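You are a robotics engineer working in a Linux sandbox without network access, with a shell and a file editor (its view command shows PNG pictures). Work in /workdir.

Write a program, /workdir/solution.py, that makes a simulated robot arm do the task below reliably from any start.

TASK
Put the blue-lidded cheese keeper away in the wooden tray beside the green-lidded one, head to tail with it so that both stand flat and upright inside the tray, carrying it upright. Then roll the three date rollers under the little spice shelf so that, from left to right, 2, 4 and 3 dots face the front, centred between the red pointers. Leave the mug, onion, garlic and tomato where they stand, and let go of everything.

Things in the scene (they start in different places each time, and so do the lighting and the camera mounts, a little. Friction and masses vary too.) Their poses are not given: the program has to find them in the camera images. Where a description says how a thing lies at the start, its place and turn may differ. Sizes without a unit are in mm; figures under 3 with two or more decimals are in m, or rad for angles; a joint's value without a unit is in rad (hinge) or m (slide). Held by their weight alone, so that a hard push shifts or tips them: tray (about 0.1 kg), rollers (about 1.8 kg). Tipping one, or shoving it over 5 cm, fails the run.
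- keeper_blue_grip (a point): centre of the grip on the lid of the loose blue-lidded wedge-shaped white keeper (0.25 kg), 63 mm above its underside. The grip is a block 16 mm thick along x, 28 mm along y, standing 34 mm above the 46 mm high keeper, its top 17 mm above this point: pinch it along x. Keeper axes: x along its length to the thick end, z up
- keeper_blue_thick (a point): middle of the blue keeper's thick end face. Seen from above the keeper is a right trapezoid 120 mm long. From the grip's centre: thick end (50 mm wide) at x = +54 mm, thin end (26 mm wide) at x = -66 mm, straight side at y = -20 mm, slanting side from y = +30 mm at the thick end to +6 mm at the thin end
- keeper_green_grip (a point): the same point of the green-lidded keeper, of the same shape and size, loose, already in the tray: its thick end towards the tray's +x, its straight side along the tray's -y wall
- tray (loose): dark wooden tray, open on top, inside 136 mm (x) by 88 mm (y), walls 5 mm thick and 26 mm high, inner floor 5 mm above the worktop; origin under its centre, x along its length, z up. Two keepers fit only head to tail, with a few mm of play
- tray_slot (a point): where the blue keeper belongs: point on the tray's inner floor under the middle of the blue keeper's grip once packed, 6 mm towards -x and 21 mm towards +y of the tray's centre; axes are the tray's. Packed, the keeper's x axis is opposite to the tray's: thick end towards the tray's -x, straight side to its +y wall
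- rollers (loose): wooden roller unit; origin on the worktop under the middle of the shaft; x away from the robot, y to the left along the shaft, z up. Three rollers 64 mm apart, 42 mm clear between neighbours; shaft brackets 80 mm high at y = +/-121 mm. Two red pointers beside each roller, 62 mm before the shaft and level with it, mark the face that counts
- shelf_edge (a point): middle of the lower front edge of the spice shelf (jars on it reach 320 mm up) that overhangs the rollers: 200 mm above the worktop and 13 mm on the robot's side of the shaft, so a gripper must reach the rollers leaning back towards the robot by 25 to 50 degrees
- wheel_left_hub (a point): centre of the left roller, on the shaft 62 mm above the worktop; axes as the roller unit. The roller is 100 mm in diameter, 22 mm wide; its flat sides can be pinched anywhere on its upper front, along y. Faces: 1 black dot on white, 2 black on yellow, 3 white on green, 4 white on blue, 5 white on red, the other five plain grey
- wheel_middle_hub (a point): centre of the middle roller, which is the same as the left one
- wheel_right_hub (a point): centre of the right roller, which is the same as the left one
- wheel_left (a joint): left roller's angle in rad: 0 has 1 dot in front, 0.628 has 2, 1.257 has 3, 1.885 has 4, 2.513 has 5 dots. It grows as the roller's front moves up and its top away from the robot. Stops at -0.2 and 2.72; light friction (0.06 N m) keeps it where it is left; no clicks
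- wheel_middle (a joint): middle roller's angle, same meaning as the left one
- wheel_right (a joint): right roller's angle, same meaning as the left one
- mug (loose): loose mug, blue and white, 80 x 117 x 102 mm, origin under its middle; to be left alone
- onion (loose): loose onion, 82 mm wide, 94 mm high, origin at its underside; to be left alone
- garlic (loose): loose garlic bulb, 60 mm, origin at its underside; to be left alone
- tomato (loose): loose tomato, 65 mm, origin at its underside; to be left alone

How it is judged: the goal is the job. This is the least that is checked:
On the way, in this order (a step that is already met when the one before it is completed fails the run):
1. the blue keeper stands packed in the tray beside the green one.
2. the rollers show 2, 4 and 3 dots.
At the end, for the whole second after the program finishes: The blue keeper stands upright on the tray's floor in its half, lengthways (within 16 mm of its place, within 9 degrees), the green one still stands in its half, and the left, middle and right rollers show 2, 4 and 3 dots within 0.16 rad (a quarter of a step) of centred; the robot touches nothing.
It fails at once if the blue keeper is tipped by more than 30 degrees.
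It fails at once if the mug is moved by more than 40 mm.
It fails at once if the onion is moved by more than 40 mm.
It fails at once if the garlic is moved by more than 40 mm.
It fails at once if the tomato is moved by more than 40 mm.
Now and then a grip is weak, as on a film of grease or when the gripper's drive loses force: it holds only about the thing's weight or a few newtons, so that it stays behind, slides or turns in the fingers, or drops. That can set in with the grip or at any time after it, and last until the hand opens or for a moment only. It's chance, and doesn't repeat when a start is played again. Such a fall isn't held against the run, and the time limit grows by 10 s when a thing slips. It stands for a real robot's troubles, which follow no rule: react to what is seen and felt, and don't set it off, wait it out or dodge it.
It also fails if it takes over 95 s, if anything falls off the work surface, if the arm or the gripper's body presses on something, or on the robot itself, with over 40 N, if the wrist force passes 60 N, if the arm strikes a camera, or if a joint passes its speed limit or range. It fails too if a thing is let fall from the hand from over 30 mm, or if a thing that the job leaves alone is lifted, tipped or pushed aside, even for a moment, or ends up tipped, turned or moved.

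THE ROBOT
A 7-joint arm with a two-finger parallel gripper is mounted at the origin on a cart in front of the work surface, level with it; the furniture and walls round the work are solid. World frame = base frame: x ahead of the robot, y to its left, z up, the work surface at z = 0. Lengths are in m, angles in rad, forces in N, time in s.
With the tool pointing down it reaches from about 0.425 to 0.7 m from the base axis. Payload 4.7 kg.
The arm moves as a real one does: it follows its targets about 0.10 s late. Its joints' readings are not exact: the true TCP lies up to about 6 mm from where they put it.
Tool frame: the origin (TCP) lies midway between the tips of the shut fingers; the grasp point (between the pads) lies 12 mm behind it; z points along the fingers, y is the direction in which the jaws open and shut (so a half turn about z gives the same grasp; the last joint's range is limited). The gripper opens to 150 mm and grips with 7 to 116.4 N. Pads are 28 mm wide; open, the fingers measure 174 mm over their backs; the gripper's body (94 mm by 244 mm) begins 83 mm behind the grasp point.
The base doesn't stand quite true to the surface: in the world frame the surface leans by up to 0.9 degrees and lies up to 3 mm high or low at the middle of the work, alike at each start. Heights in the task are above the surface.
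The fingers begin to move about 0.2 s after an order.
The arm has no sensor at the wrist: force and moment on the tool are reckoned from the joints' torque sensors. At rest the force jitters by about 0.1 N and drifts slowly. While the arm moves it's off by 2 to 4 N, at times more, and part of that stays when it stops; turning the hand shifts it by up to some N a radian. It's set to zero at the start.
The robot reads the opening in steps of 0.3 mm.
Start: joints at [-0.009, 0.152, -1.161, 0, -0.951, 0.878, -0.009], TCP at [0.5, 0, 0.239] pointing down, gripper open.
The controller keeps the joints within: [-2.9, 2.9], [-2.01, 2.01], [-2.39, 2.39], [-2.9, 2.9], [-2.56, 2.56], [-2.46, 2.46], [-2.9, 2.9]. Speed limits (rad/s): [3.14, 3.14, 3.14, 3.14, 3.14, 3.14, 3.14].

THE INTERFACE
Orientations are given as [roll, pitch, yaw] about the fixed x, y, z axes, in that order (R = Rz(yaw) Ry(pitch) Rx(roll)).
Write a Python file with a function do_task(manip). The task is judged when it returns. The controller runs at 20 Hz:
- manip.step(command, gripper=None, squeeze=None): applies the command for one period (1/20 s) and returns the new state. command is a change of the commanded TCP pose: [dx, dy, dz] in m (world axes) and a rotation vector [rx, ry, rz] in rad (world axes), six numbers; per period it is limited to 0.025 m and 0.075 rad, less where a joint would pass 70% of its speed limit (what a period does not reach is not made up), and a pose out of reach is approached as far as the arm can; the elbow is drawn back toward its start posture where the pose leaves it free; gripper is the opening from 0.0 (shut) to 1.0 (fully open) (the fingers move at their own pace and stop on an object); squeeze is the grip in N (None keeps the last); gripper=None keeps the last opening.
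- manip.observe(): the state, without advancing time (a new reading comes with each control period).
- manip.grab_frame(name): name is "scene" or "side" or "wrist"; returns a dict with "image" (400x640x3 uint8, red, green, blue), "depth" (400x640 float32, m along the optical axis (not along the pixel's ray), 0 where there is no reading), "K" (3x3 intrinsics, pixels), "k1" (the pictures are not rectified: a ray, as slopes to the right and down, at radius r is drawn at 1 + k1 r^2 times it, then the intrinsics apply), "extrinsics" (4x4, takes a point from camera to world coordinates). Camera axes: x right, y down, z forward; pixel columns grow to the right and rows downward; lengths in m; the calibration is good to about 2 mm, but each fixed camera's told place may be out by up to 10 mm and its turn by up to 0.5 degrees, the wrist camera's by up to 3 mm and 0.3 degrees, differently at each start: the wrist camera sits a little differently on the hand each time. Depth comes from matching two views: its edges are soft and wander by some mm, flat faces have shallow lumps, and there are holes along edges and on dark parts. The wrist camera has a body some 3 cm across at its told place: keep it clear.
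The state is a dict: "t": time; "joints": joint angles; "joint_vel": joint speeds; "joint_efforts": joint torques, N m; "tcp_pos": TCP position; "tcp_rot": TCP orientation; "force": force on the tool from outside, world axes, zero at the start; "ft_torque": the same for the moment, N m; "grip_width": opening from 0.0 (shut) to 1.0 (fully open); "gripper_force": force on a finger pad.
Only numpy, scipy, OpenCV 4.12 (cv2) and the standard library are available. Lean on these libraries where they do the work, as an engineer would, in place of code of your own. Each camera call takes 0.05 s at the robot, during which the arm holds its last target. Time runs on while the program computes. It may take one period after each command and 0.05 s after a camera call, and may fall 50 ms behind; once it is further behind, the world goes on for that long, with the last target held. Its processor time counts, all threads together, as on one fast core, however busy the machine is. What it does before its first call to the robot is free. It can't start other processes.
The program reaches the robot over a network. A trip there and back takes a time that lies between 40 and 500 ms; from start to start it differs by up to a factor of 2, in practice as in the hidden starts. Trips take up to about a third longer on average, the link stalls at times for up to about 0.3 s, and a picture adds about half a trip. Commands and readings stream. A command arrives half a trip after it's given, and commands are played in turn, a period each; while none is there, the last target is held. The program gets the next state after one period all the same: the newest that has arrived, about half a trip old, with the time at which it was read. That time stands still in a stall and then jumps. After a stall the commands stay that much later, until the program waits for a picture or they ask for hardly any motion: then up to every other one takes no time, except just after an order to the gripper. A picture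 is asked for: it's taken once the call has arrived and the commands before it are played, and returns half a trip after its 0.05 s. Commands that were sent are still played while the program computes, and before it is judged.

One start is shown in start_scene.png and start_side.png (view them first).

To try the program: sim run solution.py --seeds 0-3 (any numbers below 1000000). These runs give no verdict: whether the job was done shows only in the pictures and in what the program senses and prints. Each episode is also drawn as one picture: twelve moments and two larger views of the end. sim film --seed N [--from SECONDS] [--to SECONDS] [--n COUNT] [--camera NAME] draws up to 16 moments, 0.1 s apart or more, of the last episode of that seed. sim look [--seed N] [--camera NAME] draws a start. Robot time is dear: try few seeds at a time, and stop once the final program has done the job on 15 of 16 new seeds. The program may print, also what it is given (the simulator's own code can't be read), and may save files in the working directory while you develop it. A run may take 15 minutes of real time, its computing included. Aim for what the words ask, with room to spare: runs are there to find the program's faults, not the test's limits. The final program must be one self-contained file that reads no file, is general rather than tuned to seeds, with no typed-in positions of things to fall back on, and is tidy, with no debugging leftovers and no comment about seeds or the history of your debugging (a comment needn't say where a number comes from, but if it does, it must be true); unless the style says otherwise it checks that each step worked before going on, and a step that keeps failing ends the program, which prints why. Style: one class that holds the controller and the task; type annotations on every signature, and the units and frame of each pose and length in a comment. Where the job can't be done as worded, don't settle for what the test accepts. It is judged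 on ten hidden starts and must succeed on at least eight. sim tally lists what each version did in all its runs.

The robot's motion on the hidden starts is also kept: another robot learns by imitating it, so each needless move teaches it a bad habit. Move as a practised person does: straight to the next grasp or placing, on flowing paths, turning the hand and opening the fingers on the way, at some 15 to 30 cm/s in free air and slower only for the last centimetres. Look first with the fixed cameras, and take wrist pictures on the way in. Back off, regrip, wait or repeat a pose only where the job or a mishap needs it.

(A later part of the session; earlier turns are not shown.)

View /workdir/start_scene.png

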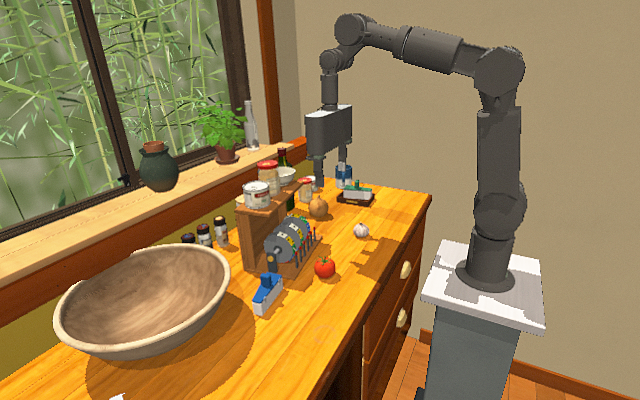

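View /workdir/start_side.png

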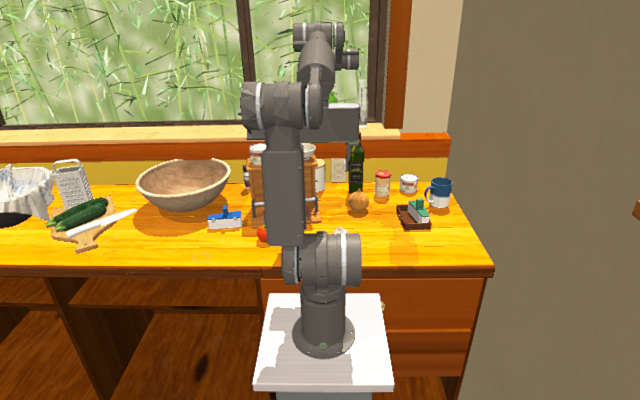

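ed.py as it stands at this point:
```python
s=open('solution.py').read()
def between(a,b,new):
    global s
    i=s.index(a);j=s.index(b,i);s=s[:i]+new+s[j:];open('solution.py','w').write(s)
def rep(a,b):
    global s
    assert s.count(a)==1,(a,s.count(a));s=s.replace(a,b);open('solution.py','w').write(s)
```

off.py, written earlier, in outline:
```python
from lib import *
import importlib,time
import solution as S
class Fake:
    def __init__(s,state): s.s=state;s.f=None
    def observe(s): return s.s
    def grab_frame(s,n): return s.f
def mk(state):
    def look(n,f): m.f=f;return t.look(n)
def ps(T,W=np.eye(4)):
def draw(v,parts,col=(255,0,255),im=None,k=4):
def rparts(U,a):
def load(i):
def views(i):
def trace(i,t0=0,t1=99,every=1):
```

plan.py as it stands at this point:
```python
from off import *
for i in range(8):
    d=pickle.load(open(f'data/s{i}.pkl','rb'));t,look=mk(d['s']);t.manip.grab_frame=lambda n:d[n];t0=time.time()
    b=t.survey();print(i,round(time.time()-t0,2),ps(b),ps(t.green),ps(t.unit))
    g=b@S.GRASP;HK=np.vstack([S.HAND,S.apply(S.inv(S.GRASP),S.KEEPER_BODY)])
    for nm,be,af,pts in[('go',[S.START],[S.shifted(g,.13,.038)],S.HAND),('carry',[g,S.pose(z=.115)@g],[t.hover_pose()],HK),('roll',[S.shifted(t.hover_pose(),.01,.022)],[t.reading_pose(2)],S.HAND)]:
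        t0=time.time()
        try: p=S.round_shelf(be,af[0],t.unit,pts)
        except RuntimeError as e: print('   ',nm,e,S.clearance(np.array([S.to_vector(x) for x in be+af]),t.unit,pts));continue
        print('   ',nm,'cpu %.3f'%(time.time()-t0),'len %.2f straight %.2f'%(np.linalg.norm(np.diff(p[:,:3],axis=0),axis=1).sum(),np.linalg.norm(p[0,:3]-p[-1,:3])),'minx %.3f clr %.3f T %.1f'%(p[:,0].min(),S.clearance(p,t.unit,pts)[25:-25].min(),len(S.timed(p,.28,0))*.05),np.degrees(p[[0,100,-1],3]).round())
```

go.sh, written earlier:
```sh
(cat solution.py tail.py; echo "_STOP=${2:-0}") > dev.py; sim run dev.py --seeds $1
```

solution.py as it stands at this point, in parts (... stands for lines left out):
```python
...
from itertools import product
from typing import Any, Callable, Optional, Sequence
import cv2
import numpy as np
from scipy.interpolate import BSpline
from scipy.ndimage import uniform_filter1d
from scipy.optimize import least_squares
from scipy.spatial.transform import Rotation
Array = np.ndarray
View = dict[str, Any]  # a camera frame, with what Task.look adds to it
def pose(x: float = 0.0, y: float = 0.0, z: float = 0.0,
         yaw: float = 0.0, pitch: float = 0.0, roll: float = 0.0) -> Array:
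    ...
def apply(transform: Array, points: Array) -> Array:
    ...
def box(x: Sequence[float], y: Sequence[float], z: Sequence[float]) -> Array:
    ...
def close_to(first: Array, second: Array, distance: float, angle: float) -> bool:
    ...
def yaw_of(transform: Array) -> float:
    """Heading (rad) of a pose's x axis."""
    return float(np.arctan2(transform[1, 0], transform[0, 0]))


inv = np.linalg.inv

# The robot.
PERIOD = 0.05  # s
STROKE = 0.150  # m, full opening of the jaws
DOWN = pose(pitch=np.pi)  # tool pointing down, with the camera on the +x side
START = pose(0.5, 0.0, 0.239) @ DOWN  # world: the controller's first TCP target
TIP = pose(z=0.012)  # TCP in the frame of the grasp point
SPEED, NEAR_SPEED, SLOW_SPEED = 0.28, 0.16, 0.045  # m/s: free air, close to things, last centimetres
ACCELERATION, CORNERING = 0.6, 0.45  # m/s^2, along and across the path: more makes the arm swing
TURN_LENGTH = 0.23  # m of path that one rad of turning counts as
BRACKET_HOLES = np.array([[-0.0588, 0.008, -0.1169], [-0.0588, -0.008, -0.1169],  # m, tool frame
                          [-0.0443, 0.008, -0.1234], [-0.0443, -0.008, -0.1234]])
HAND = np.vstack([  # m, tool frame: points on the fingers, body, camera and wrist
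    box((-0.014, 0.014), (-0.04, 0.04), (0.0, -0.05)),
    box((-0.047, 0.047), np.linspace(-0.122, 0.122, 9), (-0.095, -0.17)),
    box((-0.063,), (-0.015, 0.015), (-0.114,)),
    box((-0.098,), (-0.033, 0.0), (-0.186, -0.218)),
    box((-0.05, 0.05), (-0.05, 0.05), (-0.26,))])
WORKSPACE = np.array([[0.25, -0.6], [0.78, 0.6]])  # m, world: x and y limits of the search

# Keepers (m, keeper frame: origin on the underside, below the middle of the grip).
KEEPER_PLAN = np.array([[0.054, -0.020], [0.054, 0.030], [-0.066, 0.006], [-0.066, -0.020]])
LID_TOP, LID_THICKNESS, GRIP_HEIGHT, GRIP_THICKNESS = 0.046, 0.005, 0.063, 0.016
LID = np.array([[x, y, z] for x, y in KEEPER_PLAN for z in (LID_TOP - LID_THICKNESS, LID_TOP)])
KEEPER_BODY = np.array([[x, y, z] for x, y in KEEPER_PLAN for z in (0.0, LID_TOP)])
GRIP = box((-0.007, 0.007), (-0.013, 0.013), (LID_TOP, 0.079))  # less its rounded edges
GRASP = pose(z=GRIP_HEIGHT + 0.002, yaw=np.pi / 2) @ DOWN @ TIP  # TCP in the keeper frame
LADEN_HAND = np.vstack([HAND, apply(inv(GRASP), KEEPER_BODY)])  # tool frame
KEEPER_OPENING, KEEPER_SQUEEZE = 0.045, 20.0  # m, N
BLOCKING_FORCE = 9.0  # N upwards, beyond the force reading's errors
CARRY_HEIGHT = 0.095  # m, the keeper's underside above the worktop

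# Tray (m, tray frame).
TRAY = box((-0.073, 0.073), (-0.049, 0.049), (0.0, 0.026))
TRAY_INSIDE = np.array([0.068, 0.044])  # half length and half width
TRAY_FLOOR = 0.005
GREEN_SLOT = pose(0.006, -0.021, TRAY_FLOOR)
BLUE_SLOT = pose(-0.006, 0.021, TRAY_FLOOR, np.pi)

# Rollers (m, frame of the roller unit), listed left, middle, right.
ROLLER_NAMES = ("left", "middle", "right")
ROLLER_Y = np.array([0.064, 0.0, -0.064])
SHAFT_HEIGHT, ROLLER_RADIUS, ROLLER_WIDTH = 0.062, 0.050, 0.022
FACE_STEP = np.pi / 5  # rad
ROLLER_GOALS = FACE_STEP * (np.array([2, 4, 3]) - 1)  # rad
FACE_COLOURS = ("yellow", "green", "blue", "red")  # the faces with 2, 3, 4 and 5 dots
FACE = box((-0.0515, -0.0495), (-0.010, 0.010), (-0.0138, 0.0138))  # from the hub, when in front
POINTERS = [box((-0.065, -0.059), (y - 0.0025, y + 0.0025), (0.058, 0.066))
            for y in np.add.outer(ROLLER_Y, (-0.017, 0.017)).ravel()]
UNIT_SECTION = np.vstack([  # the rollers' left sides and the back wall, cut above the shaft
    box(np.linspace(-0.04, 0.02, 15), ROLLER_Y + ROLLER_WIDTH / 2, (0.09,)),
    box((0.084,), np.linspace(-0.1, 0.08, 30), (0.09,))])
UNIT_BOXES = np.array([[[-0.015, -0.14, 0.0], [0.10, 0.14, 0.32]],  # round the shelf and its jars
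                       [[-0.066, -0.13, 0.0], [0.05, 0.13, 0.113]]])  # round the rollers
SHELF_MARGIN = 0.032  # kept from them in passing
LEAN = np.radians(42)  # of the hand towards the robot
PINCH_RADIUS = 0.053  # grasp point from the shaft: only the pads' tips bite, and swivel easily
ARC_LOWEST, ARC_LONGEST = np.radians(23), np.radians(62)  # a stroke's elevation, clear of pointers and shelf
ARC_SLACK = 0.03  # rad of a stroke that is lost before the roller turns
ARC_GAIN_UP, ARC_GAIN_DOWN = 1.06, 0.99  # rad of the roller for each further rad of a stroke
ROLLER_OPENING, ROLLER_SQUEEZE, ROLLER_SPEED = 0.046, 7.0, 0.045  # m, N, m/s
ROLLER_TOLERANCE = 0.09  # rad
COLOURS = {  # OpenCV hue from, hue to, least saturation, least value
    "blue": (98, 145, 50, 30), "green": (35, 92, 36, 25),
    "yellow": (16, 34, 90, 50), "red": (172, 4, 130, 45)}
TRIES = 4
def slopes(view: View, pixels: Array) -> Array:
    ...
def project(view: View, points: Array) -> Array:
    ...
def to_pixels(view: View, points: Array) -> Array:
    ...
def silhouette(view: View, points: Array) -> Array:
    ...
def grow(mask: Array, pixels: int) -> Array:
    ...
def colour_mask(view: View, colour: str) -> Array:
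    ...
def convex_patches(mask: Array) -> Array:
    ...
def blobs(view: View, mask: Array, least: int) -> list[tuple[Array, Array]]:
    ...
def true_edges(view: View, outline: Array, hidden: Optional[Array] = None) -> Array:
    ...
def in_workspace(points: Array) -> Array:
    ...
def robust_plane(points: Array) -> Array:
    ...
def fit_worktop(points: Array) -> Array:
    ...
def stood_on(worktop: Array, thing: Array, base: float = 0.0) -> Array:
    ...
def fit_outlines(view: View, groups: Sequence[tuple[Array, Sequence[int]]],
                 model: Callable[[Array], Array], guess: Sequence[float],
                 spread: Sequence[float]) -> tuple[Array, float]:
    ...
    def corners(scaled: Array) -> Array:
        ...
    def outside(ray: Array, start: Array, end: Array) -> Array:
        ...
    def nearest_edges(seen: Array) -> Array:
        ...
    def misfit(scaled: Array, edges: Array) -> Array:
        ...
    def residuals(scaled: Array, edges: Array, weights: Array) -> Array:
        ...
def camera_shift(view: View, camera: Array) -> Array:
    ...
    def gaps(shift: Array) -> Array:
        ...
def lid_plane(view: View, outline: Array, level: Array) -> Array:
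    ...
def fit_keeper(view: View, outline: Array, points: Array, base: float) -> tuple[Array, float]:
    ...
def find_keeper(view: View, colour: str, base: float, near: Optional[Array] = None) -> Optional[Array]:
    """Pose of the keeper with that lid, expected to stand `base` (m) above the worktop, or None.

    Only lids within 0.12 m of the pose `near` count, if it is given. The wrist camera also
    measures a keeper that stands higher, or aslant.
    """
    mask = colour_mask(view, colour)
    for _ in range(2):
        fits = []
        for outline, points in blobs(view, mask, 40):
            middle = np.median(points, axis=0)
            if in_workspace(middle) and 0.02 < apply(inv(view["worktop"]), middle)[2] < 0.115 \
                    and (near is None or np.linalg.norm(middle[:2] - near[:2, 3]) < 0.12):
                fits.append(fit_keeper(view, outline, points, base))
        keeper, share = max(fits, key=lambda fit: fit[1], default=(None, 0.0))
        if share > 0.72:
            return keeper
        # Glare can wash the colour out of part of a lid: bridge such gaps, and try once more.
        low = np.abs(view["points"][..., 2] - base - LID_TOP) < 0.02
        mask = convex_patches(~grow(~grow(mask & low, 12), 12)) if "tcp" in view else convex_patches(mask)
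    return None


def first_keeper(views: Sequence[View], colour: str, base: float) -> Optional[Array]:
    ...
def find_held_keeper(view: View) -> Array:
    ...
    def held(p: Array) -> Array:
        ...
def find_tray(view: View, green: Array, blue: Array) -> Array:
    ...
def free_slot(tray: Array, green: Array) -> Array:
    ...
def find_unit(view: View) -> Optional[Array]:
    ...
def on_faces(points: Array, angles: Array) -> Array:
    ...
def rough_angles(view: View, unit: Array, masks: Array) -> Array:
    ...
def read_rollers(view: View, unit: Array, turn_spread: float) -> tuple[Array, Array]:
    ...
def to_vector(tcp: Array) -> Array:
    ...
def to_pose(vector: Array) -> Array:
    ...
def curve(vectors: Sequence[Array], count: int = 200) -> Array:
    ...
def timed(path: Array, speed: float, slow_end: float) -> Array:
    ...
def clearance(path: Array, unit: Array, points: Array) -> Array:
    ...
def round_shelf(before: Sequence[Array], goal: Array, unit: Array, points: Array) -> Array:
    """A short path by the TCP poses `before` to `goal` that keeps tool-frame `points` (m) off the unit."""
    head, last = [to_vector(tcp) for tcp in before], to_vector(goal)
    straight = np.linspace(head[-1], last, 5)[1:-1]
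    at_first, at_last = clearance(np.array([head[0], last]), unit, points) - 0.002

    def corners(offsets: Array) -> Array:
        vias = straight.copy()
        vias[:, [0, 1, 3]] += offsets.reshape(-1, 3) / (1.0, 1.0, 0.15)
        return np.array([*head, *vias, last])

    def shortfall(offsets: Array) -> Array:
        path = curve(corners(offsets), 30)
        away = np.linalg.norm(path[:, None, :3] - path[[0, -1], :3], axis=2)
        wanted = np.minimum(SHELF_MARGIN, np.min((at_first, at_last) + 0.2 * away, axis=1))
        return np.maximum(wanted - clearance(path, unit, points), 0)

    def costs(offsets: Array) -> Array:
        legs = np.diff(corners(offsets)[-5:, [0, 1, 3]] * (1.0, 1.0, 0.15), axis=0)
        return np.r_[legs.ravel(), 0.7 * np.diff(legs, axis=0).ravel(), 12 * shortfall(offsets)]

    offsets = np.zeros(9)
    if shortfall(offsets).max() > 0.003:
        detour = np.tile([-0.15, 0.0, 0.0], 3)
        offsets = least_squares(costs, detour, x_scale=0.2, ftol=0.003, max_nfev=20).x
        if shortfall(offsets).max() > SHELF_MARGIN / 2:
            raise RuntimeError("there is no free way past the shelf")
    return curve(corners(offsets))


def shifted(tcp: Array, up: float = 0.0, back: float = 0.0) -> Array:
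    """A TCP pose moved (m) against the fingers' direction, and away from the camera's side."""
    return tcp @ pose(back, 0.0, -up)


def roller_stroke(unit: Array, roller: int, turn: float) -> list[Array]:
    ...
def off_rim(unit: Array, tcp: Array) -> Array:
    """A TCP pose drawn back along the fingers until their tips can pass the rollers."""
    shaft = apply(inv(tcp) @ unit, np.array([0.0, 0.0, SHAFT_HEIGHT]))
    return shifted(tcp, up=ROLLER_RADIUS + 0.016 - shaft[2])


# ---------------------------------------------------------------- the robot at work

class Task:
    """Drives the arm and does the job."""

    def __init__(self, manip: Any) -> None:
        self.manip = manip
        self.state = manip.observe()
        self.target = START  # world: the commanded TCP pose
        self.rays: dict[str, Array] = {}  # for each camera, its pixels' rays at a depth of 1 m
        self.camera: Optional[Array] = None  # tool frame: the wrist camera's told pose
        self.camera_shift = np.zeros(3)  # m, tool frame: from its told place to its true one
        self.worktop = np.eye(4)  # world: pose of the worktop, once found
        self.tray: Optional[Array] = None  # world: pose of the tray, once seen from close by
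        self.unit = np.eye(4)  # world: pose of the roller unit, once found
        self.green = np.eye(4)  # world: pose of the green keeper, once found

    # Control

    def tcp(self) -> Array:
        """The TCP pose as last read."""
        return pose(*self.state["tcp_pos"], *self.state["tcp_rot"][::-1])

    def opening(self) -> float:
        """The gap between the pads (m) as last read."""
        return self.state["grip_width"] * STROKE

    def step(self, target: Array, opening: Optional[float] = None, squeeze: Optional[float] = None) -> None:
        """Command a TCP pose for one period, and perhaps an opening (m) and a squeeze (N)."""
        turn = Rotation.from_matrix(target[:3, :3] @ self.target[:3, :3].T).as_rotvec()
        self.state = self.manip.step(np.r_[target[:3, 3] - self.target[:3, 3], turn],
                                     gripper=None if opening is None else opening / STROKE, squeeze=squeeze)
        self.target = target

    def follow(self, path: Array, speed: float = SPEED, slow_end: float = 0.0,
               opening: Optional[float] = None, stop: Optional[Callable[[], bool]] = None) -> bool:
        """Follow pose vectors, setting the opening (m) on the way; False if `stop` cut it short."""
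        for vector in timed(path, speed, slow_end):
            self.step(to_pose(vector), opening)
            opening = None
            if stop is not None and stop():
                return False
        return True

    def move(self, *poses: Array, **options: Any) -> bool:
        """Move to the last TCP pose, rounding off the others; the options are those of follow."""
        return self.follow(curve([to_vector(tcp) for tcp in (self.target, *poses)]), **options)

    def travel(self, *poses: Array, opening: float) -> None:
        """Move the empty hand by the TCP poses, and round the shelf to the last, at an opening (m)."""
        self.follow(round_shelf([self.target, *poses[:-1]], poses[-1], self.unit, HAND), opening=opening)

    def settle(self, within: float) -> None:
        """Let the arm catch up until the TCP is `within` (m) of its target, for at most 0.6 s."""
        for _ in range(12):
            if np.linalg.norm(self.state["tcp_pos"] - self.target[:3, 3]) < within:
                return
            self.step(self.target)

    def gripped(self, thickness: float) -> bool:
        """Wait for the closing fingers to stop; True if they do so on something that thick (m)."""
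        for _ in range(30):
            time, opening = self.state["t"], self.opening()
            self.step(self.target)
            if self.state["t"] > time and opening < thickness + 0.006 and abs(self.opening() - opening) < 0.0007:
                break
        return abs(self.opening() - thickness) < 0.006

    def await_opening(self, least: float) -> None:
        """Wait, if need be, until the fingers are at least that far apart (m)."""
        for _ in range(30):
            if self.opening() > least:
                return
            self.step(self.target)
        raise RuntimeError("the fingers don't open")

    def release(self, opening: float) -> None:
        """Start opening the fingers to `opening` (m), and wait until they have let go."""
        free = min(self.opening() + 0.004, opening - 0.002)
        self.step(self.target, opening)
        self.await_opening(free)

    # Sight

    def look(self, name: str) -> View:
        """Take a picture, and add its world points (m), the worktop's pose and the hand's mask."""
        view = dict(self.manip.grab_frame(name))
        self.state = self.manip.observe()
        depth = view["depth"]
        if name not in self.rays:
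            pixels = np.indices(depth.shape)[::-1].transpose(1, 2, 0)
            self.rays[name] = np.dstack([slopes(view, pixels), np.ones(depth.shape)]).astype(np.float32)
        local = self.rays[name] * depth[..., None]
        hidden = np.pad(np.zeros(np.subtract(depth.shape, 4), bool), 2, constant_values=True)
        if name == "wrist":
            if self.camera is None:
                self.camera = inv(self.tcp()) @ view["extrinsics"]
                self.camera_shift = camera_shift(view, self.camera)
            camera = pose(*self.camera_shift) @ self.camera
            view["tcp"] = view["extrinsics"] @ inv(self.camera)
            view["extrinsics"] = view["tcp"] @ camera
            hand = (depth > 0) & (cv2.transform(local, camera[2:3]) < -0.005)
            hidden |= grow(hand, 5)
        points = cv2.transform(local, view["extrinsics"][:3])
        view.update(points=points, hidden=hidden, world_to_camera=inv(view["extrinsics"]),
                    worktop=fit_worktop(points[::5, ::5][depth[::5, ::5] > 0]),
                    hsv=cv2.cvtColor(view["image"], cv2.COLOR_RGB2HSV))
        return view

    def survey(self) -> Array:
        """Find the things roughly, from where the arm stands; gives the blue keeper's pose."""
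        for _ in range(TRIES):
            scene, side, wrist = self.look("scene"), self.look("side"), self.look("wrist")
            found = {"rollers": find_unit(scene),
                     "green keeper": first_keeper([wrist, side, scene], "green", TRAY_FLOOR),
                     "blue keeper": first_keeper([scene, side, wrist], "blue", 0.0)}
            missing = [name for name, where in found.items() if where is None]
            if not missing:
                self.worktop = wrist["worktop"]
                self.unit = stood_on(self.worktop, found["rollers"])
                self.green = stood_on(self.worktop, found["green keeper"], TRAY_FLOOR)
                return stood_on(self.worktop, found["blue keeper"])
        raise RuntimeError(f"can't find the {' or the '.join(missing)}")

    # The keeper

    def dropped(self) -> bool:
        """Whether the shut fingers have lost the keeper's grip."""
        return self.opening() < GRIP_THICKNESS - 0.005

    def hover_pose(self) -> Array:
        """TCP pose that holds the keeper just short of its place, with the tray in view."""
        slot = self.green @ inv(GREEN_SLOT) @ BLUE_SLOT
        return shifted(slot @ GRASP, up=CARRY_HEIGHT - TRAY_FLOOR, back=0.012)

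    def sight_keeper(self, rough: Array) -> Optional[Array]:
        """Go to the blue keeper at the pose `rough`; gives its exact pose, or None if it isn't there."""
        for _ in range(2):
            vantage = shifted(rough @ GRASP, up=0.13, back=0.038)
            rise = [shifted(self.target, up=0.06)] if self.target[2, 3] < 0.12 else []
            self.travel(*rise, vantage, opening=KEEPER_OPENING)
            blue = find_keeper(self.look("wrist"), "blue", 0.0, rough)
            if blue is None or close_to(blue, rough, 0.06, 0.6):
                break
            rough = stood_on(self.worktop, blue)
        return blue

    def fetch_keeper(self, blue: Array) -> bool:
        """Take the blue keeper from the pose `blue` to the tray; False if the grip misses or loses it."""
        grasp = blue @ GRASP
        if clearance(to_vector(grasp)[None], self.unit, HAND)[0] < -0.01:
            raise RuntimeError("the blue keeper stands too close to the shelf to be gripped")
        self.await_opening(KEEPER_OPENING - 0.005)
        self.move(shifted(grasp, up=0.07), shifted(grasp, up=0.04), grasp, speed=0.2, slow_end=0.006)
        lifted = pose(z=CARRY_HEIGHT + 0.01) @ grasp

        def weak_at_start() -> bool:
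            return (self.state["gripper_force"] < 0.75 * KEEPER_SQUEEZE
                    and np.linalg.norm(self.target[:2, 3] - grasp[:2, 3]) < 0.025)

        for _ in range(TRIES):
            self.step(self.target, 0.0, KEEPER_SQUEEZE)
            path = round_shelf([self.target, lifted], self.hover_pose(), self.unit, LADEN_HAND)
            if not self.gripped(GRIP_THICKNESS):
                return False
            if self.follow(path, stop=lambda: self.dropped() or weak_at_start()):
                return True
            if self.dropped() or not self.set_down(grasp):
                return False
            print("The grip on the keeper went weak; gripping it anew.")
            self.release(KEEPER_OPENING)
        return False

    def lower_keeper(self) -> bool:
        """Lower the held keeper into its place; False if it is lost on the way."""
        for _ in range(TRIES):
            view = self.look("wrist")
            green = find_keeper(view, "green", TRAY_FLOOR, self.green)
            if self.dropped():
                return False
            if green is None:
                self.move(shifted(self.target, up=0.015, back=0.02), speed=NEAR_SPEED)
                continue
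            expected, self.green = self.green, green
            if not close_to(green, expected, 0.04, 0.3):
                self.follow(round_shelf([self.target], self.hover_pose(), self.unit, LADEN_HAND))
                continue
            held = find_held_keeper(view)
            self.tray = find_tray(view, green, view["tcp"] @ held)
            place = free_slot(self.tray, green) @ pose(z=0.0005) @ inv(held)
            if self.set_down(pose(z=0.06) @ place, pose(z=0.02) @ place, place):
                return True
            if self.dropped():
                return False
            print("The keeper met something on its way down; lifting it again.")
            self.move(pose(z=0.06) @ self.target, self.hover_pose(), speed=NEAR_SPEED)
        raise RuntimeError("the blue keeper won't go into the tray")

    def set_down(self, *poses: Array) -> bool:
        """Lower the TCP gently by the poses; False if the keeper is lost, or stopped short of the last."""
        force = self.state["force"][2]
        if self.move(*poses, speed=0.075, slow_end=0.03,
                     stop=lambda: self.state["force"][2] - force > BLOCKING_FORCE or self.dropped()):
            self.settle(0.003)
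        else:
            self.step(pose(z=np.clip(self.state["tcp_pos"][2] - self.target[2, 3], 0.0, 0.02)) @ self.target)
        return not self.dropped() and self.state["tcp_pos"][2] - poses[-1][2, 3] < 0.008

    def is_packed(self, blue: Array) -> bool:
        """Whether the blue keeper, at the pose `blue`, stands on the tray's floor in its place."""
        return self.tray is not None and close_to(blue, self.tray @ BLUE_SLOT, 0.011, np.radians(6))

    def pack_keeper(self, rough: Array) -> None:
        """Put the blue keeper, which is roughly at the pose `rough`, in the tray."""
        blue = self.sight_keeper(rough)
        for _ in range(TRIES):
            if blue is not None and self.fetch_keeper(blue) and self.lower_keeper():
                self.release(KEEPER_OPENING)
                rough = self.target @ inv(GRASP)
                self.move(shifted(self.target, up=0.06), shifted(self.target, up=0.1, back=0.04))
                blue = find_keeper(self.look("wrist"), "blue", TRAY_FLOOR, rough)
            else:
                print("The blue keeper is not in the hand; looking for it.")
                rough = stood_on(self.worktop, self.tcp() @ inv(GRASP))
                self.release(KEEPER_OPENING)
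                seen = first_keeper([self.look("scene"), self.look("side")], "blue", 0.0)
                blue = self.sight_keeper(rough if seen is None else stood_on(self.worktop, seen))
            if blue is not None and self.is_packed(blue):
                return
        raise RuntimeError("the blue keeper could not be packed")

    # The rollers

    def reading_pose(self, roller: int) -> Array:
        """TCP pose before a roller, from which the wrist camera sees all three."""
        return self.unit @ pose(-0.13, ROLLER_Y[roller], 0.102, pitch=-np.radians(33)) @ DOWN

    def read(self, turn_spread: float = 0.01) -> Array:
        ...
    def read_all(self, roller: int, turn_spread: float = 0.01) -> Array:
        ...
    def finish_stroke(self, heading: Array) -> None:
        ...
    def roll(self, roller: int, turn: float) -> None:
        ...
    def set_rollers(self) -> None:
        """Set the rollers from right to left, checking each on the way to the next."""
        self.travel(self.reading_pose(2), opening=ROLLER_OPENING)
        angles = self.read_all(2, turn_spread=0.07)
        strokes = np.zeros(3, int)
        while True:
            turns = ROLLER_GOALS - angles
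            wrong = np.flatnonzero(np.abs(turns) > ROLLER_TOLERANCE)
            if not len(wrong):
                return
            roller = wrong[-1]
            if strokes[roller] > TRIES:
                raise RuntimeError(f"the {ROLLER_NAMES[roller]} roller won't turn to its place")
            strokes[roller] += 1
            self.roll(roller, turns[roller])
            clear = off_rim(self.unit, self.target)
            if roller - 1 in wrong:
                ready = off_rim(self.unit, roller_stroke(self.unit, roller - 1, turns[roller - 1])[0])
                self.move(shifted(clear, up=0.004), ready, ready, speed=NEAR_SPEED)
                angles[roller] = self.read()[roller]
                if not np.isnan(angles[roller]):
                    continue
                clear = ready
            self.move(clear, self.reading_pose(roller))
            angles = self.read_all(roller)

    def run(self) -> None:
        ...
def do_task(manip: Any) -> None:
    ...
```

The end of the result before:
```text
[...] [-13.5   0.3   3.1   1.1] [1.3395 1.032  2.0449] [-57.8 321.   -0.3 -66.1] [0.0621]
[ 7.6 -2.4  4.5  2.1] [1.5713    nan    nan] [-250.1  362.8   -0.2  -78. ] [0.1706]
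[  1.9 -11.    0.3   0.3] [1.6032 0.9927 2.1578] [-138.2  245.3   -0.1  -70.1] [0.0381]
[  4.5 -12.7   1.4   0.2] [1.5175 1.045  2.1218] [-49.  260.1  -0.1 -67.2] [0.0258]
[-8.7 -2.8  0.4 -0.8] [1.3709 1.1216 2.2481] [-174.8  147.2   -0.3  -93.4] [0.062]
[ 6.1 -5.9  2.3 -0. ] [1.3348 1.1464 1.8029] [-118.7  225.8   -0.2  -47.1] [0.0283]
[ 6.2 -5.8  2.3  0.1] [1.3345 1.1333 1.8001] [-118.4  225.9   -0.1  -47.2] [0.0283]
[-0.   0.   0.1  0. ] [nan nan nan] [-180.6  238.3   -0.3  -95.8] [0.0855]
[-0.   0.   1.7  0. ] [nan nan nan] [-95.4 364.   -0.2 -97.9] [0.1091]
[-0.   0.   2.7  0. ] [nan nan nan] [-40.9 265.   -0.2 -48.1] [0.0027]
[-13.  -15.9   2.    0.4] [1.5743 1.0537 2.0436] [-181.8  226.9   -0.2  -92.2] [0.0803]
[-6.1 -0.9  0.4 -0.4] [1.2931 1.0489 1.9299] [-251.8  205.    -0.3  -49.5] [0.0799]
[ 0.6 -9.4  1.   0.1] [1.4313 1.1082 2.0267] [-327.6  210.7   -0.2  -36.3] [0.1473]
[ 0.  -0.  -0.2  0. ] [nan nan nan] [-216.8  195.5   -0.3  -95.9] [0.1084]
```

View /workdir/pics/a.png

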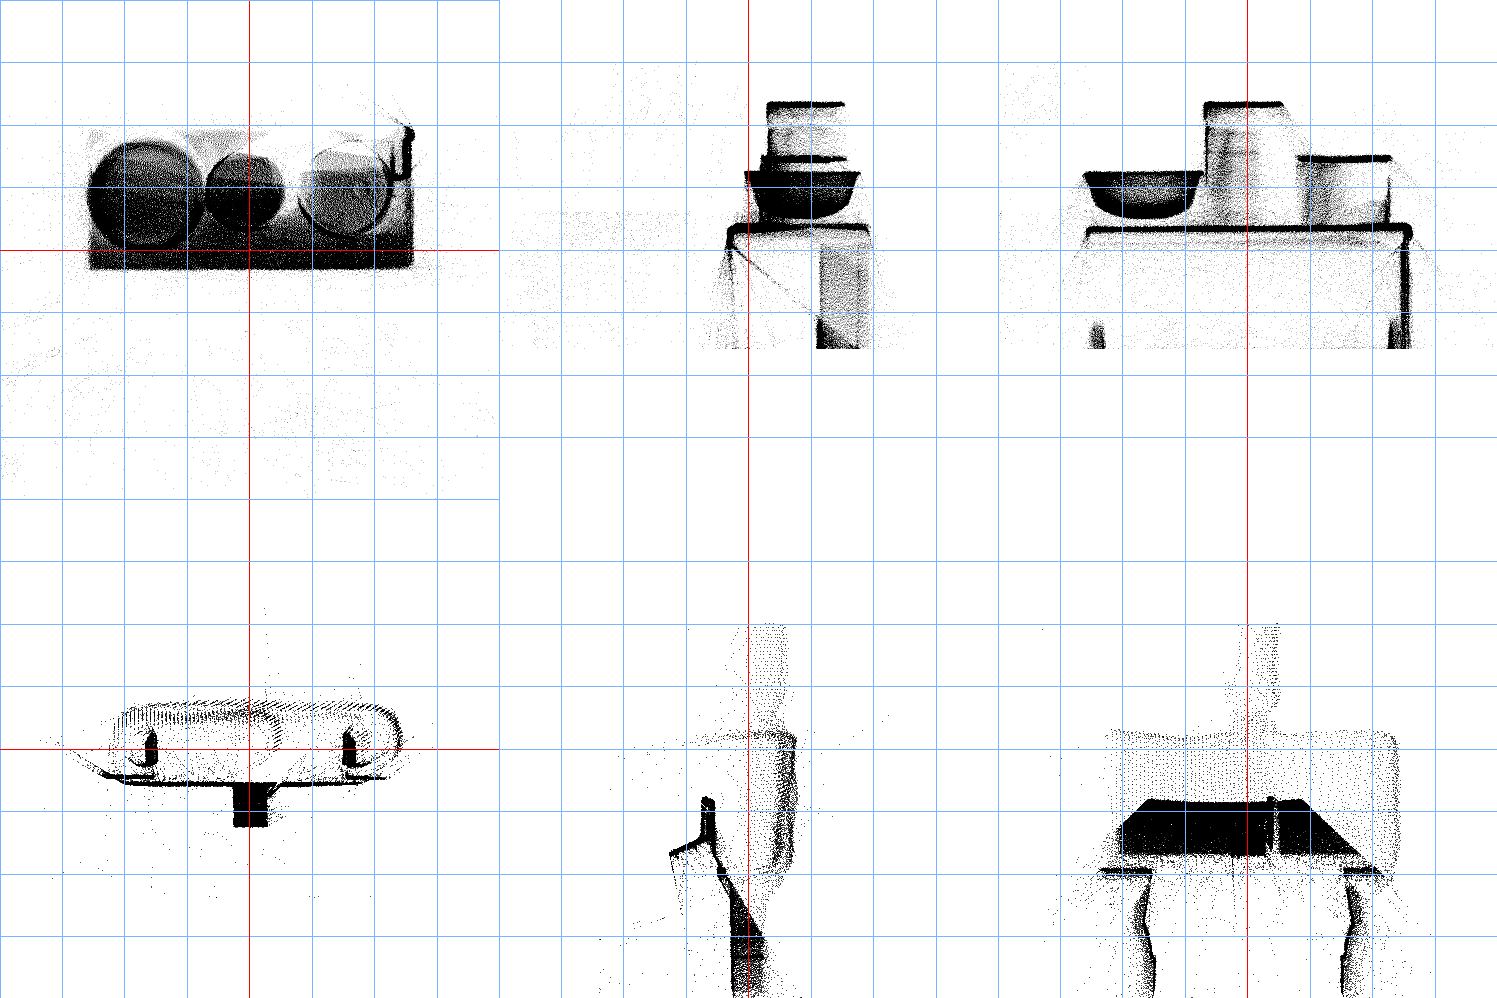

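```bash
cd /workdir; python3 - <<'E'
from ed import *
rep("box((-0.047, 0.047), np.linspace(-0.122, 0.122, 9), (-0.095, -0.17))","box((-0.032, 0.032), np.linspace(-0.122, 0.122, 9), (-0.095, -0.2))")
rep("box((-0.05, 0.05), (-0.05, 0.05), (-0.26,))","box((-0.04, 0.04), (-0.04, 0.04), (-0.26,))")
rep("[[-0.015, -0.14, 0.0], [0.10, 0.14, 0.32]]","[[-0.015, -0.133, 0.0], [0.10, 0.133, 0.32]]")
rep("SHELF_MARGIN = 0.032","SHELF_MARGIN = 0.04")
rep("path[:, None, :3] - path[[0, -1], :3]","path[:, None, :2] - path[[0, -1], :2]")
rep('''        if shortfall(offsets).max() > SHELF_MARGIN / 2:
            raise RuntimeError("there is no free way past the shelf")
''','''        if clearance(curve(corners(offsets), 60), unit, points).min() < min(0.008, at_first / 2, at_last / 2) - 0.003:
            raise RuntimeError("there is no free way past the shelf")
''')
rep("self.unit, HAND)[0] < -0.01","self.unit, HAND)[0] < -0.003")
rep('''            blue = find_keeper(self.look("wrist"), "blue", 0.0, rough)
''','''            view = self.look("wrist")
            unit, angles = read_rollers(view, self.unit, ROUGH_YAW)
            if np.isfinite(angles).all():
                self.unit = unit
            blue = find_keeper(view, "blue", 0.0, rough)
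''')
rep("turn_spread=0.07","turn_spread=ROUGH_YAW")
rep("LEAN = ","ROUGH_YAW = 0.07  # rad by which the unit's yaw from the scene camera may be out\nLEAN = ")
between('    def pack_keeper','    # The rollers','''    def seek_keeper(self) -> Array:
        """Find the blue keeper again after a mishap, and go to it; gives its pose."""
        print("The blue keeper is not where it should be; looking for it.")
        below = stood_on(self.worktop, self.tcp() @ inv(GRASP))
        self.step(self.target, KEEPER_OPENING)
        for _ in range(2):
            seen = first_keeper([self.look("scene"), self.look("side")], "blue", 0.0)
            blue = self.sight_keeper(below if seen is None else stood_on(self.worktop, seen))
            if blue is not None:
                return blue
        raise RuntimeError("the blue keeper has fallen over or is out of sight")

    def pack_keeper(self, rough: Array) -> None:
        """Put the blue keeper, which is roughly at the pose `rough`, in the tray."""
        blue = self.sight_keeper(rough)
        if blue is None:
            blue = self.seek_keeper()
        for _ in range(TRIES):
            if self.fetch_keeper(blue) and self.lower_keeper():
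                self.release(KEEPER_OPENING)
                placed = self.target @ inv(GRASP)
                self.move(shifted(self.target, up=0.06), shifted(self.target, up=0.1, back=0.04))
                blue = find_keeper(self.look("wrist"), "blue", TRAY_FLOOR, placed)
            else:
                self.release(KEEPER_OPENING)
                blue = None
            if blue is None:
                blue = self.seek_keeper()
            if self.is_packed(blue):
                return
        raise RuntimeError("the blue keeper could not be packed")

''')
rep('''        self.step(self.target, KEEPER_OPENING)
        for _ in range(2):
            seen''','''        for _ in range(2):
            seen''')
E
cat > plan.py <<'E'
from off import *
rng=np.random.default_rng(0);R=rng.uniform;t=S.Task(Fake(None));res={k:[] for k in('go','carry','roll')};n=0
while n<250:
    b=S.pose(R(.35,.55),R(.19,.42),0,np.radians(R(-110,-48)));t.unit=S.pose(R(.54,.63),R(-.03,.2),0,np.radians(R(-20,15)));t.green=S.pose(R(.38,.63),R(-.4,-.2),.005,np.radians(R(-18,18)))
    g=b@S.GRASP;cl=lambda T,p:S.clearance(S.to_vector(T)[None],t.unit,p)[0]
    if min(cl(g,S.LADEN_HAND),cl(t.hover_pose(),S.LADEN_HAND))<.01: continue
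    n+=1
    for nm,be,af,pts in[('go',[S.START],S.shifted(g,.13,.038),S.HAND),('carry',[g,S.pose(z=.105)@g],t.hover_pose(),S.LADEN_HAND),('roll',[S.shifted(t.hover_pose(),.01,.028)],t.reading_pose(2),S.HAND)]:
        t0=time.time()
        try: p=S.round_shelf(be,af,t.unit,pts)
        except RuntimeError as e: print(nm,ps(b),ps(t.unit),ps(t.green),cl(be[0],pts),cl(af,pts));continue
        c=S.clearance(p,t.unit,pts);res[nm].append([time.time()-t0,c.min(),c.min()-min(c[0],c[-1],.04),np.linalg.norm(np.diff(p[:,:3],axis=0),axis=1).sum(),np.hypot(p[:,0],p[:,1]).min(),len(S.timed(p,.28,0))*.05])
for k,v in res.items(): print(k,'cpu, clr, clr-ends, len, rmin, T\n',np.percentile(v,[0,5,50,95,100],axis=0))
E
OMP_NUM_THREADS=1 python3 plan.py
```

```text
go [481.4 348.1   0.  -73.7   0.    0. ] [550.4 123.9   0.  -19.8   0.    0. ] [ 425.7 -315.8    5.    -4.4    0.     0. ] -0.009151881172929963 0.05869065942597802
roll [518.1 302.    0.  -58.2   0.    0. ] [554.8   3.5   0.  -11.8   0.    0. ] [ 595.1 -247.1    5.    -6.2    0.     0. ] -0.008199016897713907 0.052258612048763975
carry [405.8 315.9   0.  -60.4   0.    0. ] [562.3  37.9   0.   -5.4   0.    0. ] [ 470.7 -212.1    5.     5.3    0.     0. ] 0.06450713721754363 0.019585741123989503
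roll [405.8 315.9   0.  -60.4   0.    0. ] [562.3  37.9   0.   -5.4   0.    0. ] [ 470.7 -212.1    5.     5.3    0.     0. ] -0.007925287696159855 0.052258612048764086
go [368.1 321.4   0.  -58.6   0.    0. ] [541.9 134.6   0.  -12.9   0.    0. ] [ 463.1 -399.2    5.    -5.7    0.     0. ] -0.009008565820101441 0.11528220944140662
roll [ 514.4  317.1    0.  -106.9    0.     0. ] [572.7  33.4   0.  -12.7   0.    0. ] [ 542.5 -234.3    5.     9.9    0.     0. ] -0.012703272184502873 0.052258612048763975
go cpu, clr, clr-ends, len, rmin, T
 [[ 0.0028 -0.0198 -0.0054  0.2006  0.376   1.3   ]
 [ 0.0029  0.0066 -0.0029  0.2434  0.4047  1.45  ]
 [ 0.0302  0.0285  0.      0.3466  0.4513  1.85  ]
 [ 0.0662  0.0576  0.0176  0.4269  0.4958  2.15  ]
 [ 0.0971  0.0917  0.0517  0.4605  0.5     2.25  ]]
carry cpu, clr, clr-ends, len, rmin, T
 [[ 0.0033  0.0071 -0.0268  0.4534  0.298   2.45  ]
 [ 0.0035  0.0139 -0.0127  0.5231  0.3237  2.72  ]
 [ 0.0424  0.0351 -0.0027  0.6853  0.3863  3.25  ]
 [ 0.0781  0.0665  0.0265  0.8413  0.4337  3.8   ]
 [ 0.1058  0.1072  0.0672  0.9047  0.4663  4.05  ]]
roll cpu, clr, clr-ends, len, rmin, T
 [[ 0.0029 -0.0035 -0.0035  0.0769  0.3398  1.65  ]
 [ 0.0031  0.0293 -0.0023  0.1494  0.3886  1.75  ]
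 [ 0.05    0.0391 -0.0008  0.3069  0.4386  2.05  ]
 [ 0.0915  0.0523  0.0123  0.4348  0.4906  2.4   ]
 [ 0.1213  0.0523  0.0123  0.5162  0.5181  2.65  ]]
```

```bash
cd /workdir; python3 - <<'E'
from ed import *
rep("< min(0.008, at_first / 2, at_last / 2) - 0.003:","< min(0.012, at_first, at_last) - 0.008:")
rep("path = curve(corners(offsets), 30)","path = curve(corners(offsets), 40)")
rep("12 * shortfall","20 * shortfall")
rep("ftol=0.003, max_nfev=20","ftol=0.003, max_nfev=25")
rep("(at_first, at_last) + 0.2 * away","(at_first, at_last) + 0.3 * away")
rep('''                self.move(shifted(self.target, up=0.06), shifted(self.target, up=0.1, back=0.04))
''','''                self.withdraw()
''')
rep('''    def is_packed''','''    def withdraw(self) -> None:
        """Rise from the keeper and back, to see it past the bracket; over the jars if they are close."""
        low = to_vector(shifted(self.target, up=0.1, back=0.04))
        up = 0.1 if clearance(low[None], self.unit, HAND)[0] > 0.015 else 0.21
        self.move(shifted(self.target, up=up - 0.04), shifted(self.target, up=up, back=0.04))

    def is_packed''')
E
sed -i "s/c=S.clearance(p,t.unit,pts);/c=S.clearance(p,t.unit,pts)\n        if c.min()-min(c[0],c[-1],.04)<-.012: print(nm,c[::10].round(3))\n        /" plan.py; OMP_NUM_THREADS=1 python3 plan.py
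```

```text
carry [405.8 315.9   0.  -60.4   0.    0. ] [562.3  37.9   0.   -5.4   0.    0. ] [ 470.7 -212.1    5.     5.3    0.     0. ] 0.06450713721754363 0.019585741123989503
roll [405.8 315.9   0.  -60.4   0.    0. ] [562.3  37.9   0.   -5.4   0.    0. ] [ 470.7 -212.1    5.     5.3    0.     0. ] -0.007925287696159855 0.052258612048764086
go cpu, clr, clr-ends, len, rmin, T
 [[ 0.003  -0.0198 -0.0029  0.2006  0.3283  1.3   ]
 [ 0.0031  0.0063 -0.002   0.2442  0.3985  1.5   ]
 [ 0.0411  0.028   0.      0.3505  0.4428  1.9   ]
 [ 0.0783  0.0575  0.0175  0.4343  0.495   2.2   ]
 [ 0.1092  0.0917  0.0517  0.4843  0.5     2.45  ]]
carry cpu, clr, clr-ends, len, rmin, T
 [[ 0.0034  0.0105 -0.0105  0.4534  0.3018  2.45  ]
 [ 0.0036  0.0167 -0.0059  0.5264  0.3272  2.74  ]
 [ 0.055   0.0374 -0.0011  0.6876  0.3847  3.25  ]
 [ 0.1102  0.0665  0.0265  0.8508  0.4303  3.9   ]
 [ 0.1622  0.1072  0.0672  0.91    0.4462  4.05  ]]
roll cpu, clr, clr-ends, len, rmin, T
 [[ 0.0029 -0.0127 -0.0031  0.0772  0.3496  1.65  ]
 [ 0.0033  0.0293 -0.0011  0.1512  0.383   1.75  ]
 [ 0.059   0.0396 -0.0003  0.3083  0.4344  2.05  ]
 [ 0.1253  0.0523  0.0123  0.4465  0.4882  2.48  ]
 [ 0.1894  0.0523  0.0123  0.5227  0.5161  2.7   ]]
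```

```bash
cd /workdir; python3 - <<'E'
from ed import *
between('''    offsets = np.zeros(9)
''','def shifted','''    if shortfall(np.zeros(9)).max() < 0.003:
        return curve(corners(np.zeros(9)))
    for back in (0.15, 0.25, 0.08):  # m towards the robot, as a first guess
        path = curve(corners(least_squares(costs, np.tile([-back, 0.0, 0.0], 3), x_scale=0.2, ftol=0.003, max_nfev=25).x))
        if clearance(path[::3], unit, points).min() > min(0.016, at_first, at_last) - 0.006:
            return path
    raise RuntimeError("there is no free way past the shelf")


''')
E
sed -i 's/default_rng(0)/default_rng(int(__import__("sys").argv[1]))/; s/\[S.shifted(t.hover_pose(),.01,.028)\]/[S.shifted(t.hover_pose(),.01 if cl(S.shifted(t.hover_pose(),.01,.028),S.HAND)>.015 else .12,.028)]/' plan.py; for s in 0 1 2; do OMP_NUM_THREADS=1 python3 plan.py $s | grep -v '^ ' & done; wait; rm -f data/r*.pkl; sh go.sh 24-31
```

```text
roll [0.038 0.03  0.036 0.055 0.1   0.138 0.164 0.177 0.186 0.184 0.178 0.171 0.163 0.154 0.143 0.131 0.119 0.104 0.087 0.069]
carry [0.174 0.184 0.194 0.203 0.191 0.176 0.164 0.157 0.157 0.158 0.163 0.17  0.174 0.178 0.18  0.178 0.163 0.133 0.09  0.039]
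go cpu, clr, clr-ends, len, rmin, T
carry cpu, clr, clr-ends, len, rmin, T
roll cpu, clr, clr-ends, len, rmin, T
carry [0.072 0.08  0.08  0.084 0.076 0.062 0.068 0.088 0.111 0.139 0.166 0.19  0.211 0.229 0.243 0.253 0.25  0.219 0.147 0.051]
carry [0.107 0.126 0.129 0.126 0.126 0.133 0.145 0.157 0.173 0.188 0.203 0.213 0.214 0.213 0.211 0.207 0.193 0.158 0.108 0.05 ]
carry [0.108 0.104 0.095 0.079 0.057 0.042 0.068 0.065 0.078 0.108 0.139 0.169 0.196 0.219 0.238 0.253 0.254 0.215 0.146 0.056]
roll [0.039 0.03  0.037 0.052 0.091 0.124 0.147 0.159 0.168 0.175 0.169 0.162 0.154 0.144 0.134 0.123 0.111 0.098 0.083 0.067]
carry [0.161 0.164 0.165 0.168 0.172 0.177 0.182 0.187 0.191 0.194 0.198 0.2   0.2   0.199 0.196 0.191 0.178 0.156 0.112 0.032]
go cpu, clr, clr-ends, len, rmin, T
carry cpu, clr, clr-ends, len, rmin, T
roll cpu, clr, clr-ends, len, rmin, T
carry [0.065 0.085 0.086 0.091 0.104 0.11  0.126 0.143 0.16  0.174 0.187 0.199 0.207 0.213 0.216 0.217 0.207 0.179 0.133 0.036]
go cpu, clr, clr-ends, len, rmin, T
carry cpu, clr, clr-ends, len, rmin, T
roll cpu, clr, clr-ends, len, rmin, T
seed 24: ran (29.77 s, 0.69 s of it while the program computed)
  peaks (forces smoothed over 0.04 s; joint_speed as a share of its limit): {'wrist_N': 13.83, 'joint_speed': 0.38}
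  printed:
    rec 1
    held [-0.6  1.   0.4 -0.   0.   0.3]
    t 12.3 packed [ 1.   0.5  0.3  0.1  0.  -0. ] green [  7.3 -22.3   5.   -0.    0.    0. ]
      t 14.8 read [ 0.786 -0.986  0.647] [-2.1 -0.6 -0.4]
         finish 0.35 s short 4.2
      t 19.6 read [0.799   nan 0.008] [ 1.1 -1.7 -0.3]
         finish 0.16 s short 4.1
      t 24.2 read [   nan -0.018 -0.008] [ 2.1 -0.9 -0.3]
         finish 0.10 s short 4.2
      t 28.4 read [0.041 0.015 0.003] [-1.7  1.2  0.6]
seed 25: ran (28.92 s, 0.72 s of it while the program computed)
  peaks (forces smoothed over 0.04 s; joint_speed as a share of its limit): {'wrist_N': 12.91, 'joint_speed': 0.46}
  printed:
    rec 3
    held [-0.7  2.   0.5  0.1  0.   0.2]
    t 12.1 packed [ 0.9  0.4  0.1 -0.  -0.   0. ] green [  3.  -22.2   5.    0.1   0.    0. ]
      t 14.5 read [ 0.793 -0.782  0.629] [8.4 8.7 0.6]
         finish 0.25 s short 3.2
      t 19.3 read [ 0.793    nan -0.026] [-0.  -1.5 -0. ]
         finish 0.10 s short 1.2
      t 23.2 read [ 0.798 -0.024 -0.021] [ 0.7 -2.7 -0.2]
         finish 0.60 s short 3.0
      t 27.5 read [ 0.05   0.002 -0.018] [-3.   0.8  0.9]
seed 26: ran (28.07 s, 0.52 s of it while the program computed)
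  peaks (forces smoothed over 0.04 s; joint_speed as a share of its limit): {'wrist_N': 9.67, 'joint_speed': 0.61}
  printed:
    rec 2
    held [-0.5  1.6  2.   0.   0.   0.1]
    t 11.3 packed [ 1.2  0.4 -0.2 -0.5 -0.   0. ] green [  6.2 -22.9   5.    0.    0.   -0. ]
      t 14.0 read [ 0.64  -0.724  0.905] [-12.5  -4.2  -1.3]
         finish 0.09 s short 4.1
      t 18.9 read [ 0.645    nan -0.005] [-2.2  0.  -0.7]
         finish 0.11 s short 1.8
      t 22.8 read [ 0.62   0.005 -0.011] [ 0.6 -3.1 -0.8]
         finish 0.09 s short 4.4
      t 26.7 read [ 0.014  0.036 -0.002] [-1.   0.4  0.3]
seed 27: ran (27.29 s, 0.64 s of it while the program computed)
  peaks (forces smoothed over 0.04 s; joint_speed as a share of its limit): {'wrist_N': 10.92, 'joint_speed': 0.31}
  printed:
    rec 0
    held [ 0.3  0.6  1.5  0.   0.  -0.2]
    t 11.1 packed [ 0.4  0.5  0.2 -0.3  0.   0. ] green [  4.7 -21.5   5.   -0.    0.    0. ]
      t 13.7 read [ 0.678 -0.634  0.611] [-0.8  0.2 -0. ]
         finish 0.15 s short 3.8
      t 18.3 read [0.688   nan 0.002] [ 0.9 -1.5 -0.5]
         finish 0.10 s short 0.1
      t 22.1 read [   nan  0.018 -0.003] [ 0.5 -1.1 -0.2]
         finish 0.16 s short 3.6
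      t 25.9 read [0.037 0.034 0.006] [-1.9  0.3  0.8]
seed 28: ran (26.61 s, 0.53 s of it while the program computed)
  peaks (forces smoothed over 0.04 s; joint_speed as a share of its limit): {'wrist_N': 12.02, 'joint_speed': 0.3}
  printed:
    rec 4
    held [-0.1 -0.3  1.2 -0.   0.   0. ]
    t 10.5 packed [ 1.2  0.7  0.2 -0.2  0.  -0. ] green [  6.4 -22.2   5.   -0.4   0.    0. ]
      t 12.5 read [ 0.672 -0.902  0.747] [ 0.7 -3.1 -0.7]
         finish 0.15 s short 4.0
      t 17.3 read [ 0.668    nan -0.022] [ 1.2 -0.7 -0.1]
         finish 0.11 s short -0.0
      t 21.4 read [   nan  0.005 -0.014] [-0.3 -0.2 -0.1]
         finish 0.19 s short 4.4
      t 25.2 read [ 0.034  0.008 -0.009] [-0.5  0.3  0.2]
seed 29: stopped at 3.78 s: the arm or the gripper's body pressed on something with over 40 N (gripper body/arm wrist3 on rollers_c2) (3.78 s, 0.4 s of it while the program computed)
  peaks (forces smoothed over 0.04 s; joint_speed as a share of its limit): {'wrist_N': 42.88, 'joint_speed': 0.28}
  printed:
    rec 5
seed 30: ran (29.75 s, 0.69 s of it while the program computed)
  peaks (forces smoothed over 0.04 s; joint_speed as a share of its limit): {'wrist_N': 10.12, 'joint_speed': 0.44}
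  printed:
    rec 6
    held [-0.5 -0.5  0.7  0.1  0.  -0.2]
    t 12.4 packed [ 0.5  0.9  0.4 -0.3  0.   0. ] green [  5.6 -22.1   5.    0.    0.    0. ]
      t 15.1 read [ 0.875 -0.701  0.856] [-3.6 -5.  -1. ]
         finish 0.79 s short 2.7
      t 20.6 read [0.87    nan 0.013] [-2.2 -1.5 -0.9]
         finish 0.10 s short 1.9
      t 24.4 read [   nan -0.04   0.008] [ 1.8 -1.5 -0.2]
         finish 0.10 s short 4.3
      t 28.4 read [ 0.062 -0.017  0.019] [-3.   1.2  0.8]
seed 31: ran (29.06 s, 0.78 s of it while the program computed)
  peaks (forces smoothed over 0.04 s; joint_speed as a share of its limit): {'wrist_N': 12.87, 'joint_speed': 0.4}
  printed:
    rec 7
    held [ 0.2  2.5  1.   0.   0.  -0.1]
    t 11.8 packed [ 0.9  0.4  0.1 -0.2  0.   0. ] green [  9.5 -22.7   5.   -0.2   0.    0. ]
      t 14.3 read [ 0.549 -0.871  0.635] [-0.2  2.1 -0.2]
         finish 1.10 s short 3.1
      t 19.8 read [0.544   nan 0.008] [ 0.6 -4.  -0.6]
         finish 0.09 s short 3.5
      t 23.8 read [   nan -0.034 -0.008] [ 3.3 -2.8  0.3]
         finish 0.34 s short 3.6
      t 27.7 read [ 0.065  0.005 -0.001] [-1.7  0.1  1. ]
seed 24 drawn, picture: /workdir/pics/film_54_24.png
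seed 25 drawn, picture: /workdir/pics/film_54_25.png
seed 26 drawn, picture: /workdir/pics/film_54_26.png
seed 27 drawn, picture: /workdir/pics/film_54_27.png
seed 28 drawn, picture: /workdir/pics/film_54_28.png
seed 29 drawn, picture: /workdir/pics/film_54_29.png
seed 30 drawn, picture: /workdir/pics/film_54_30.png
seed 31 drawn, picture: /workdir/pics/film_54_31.png
8 run
```

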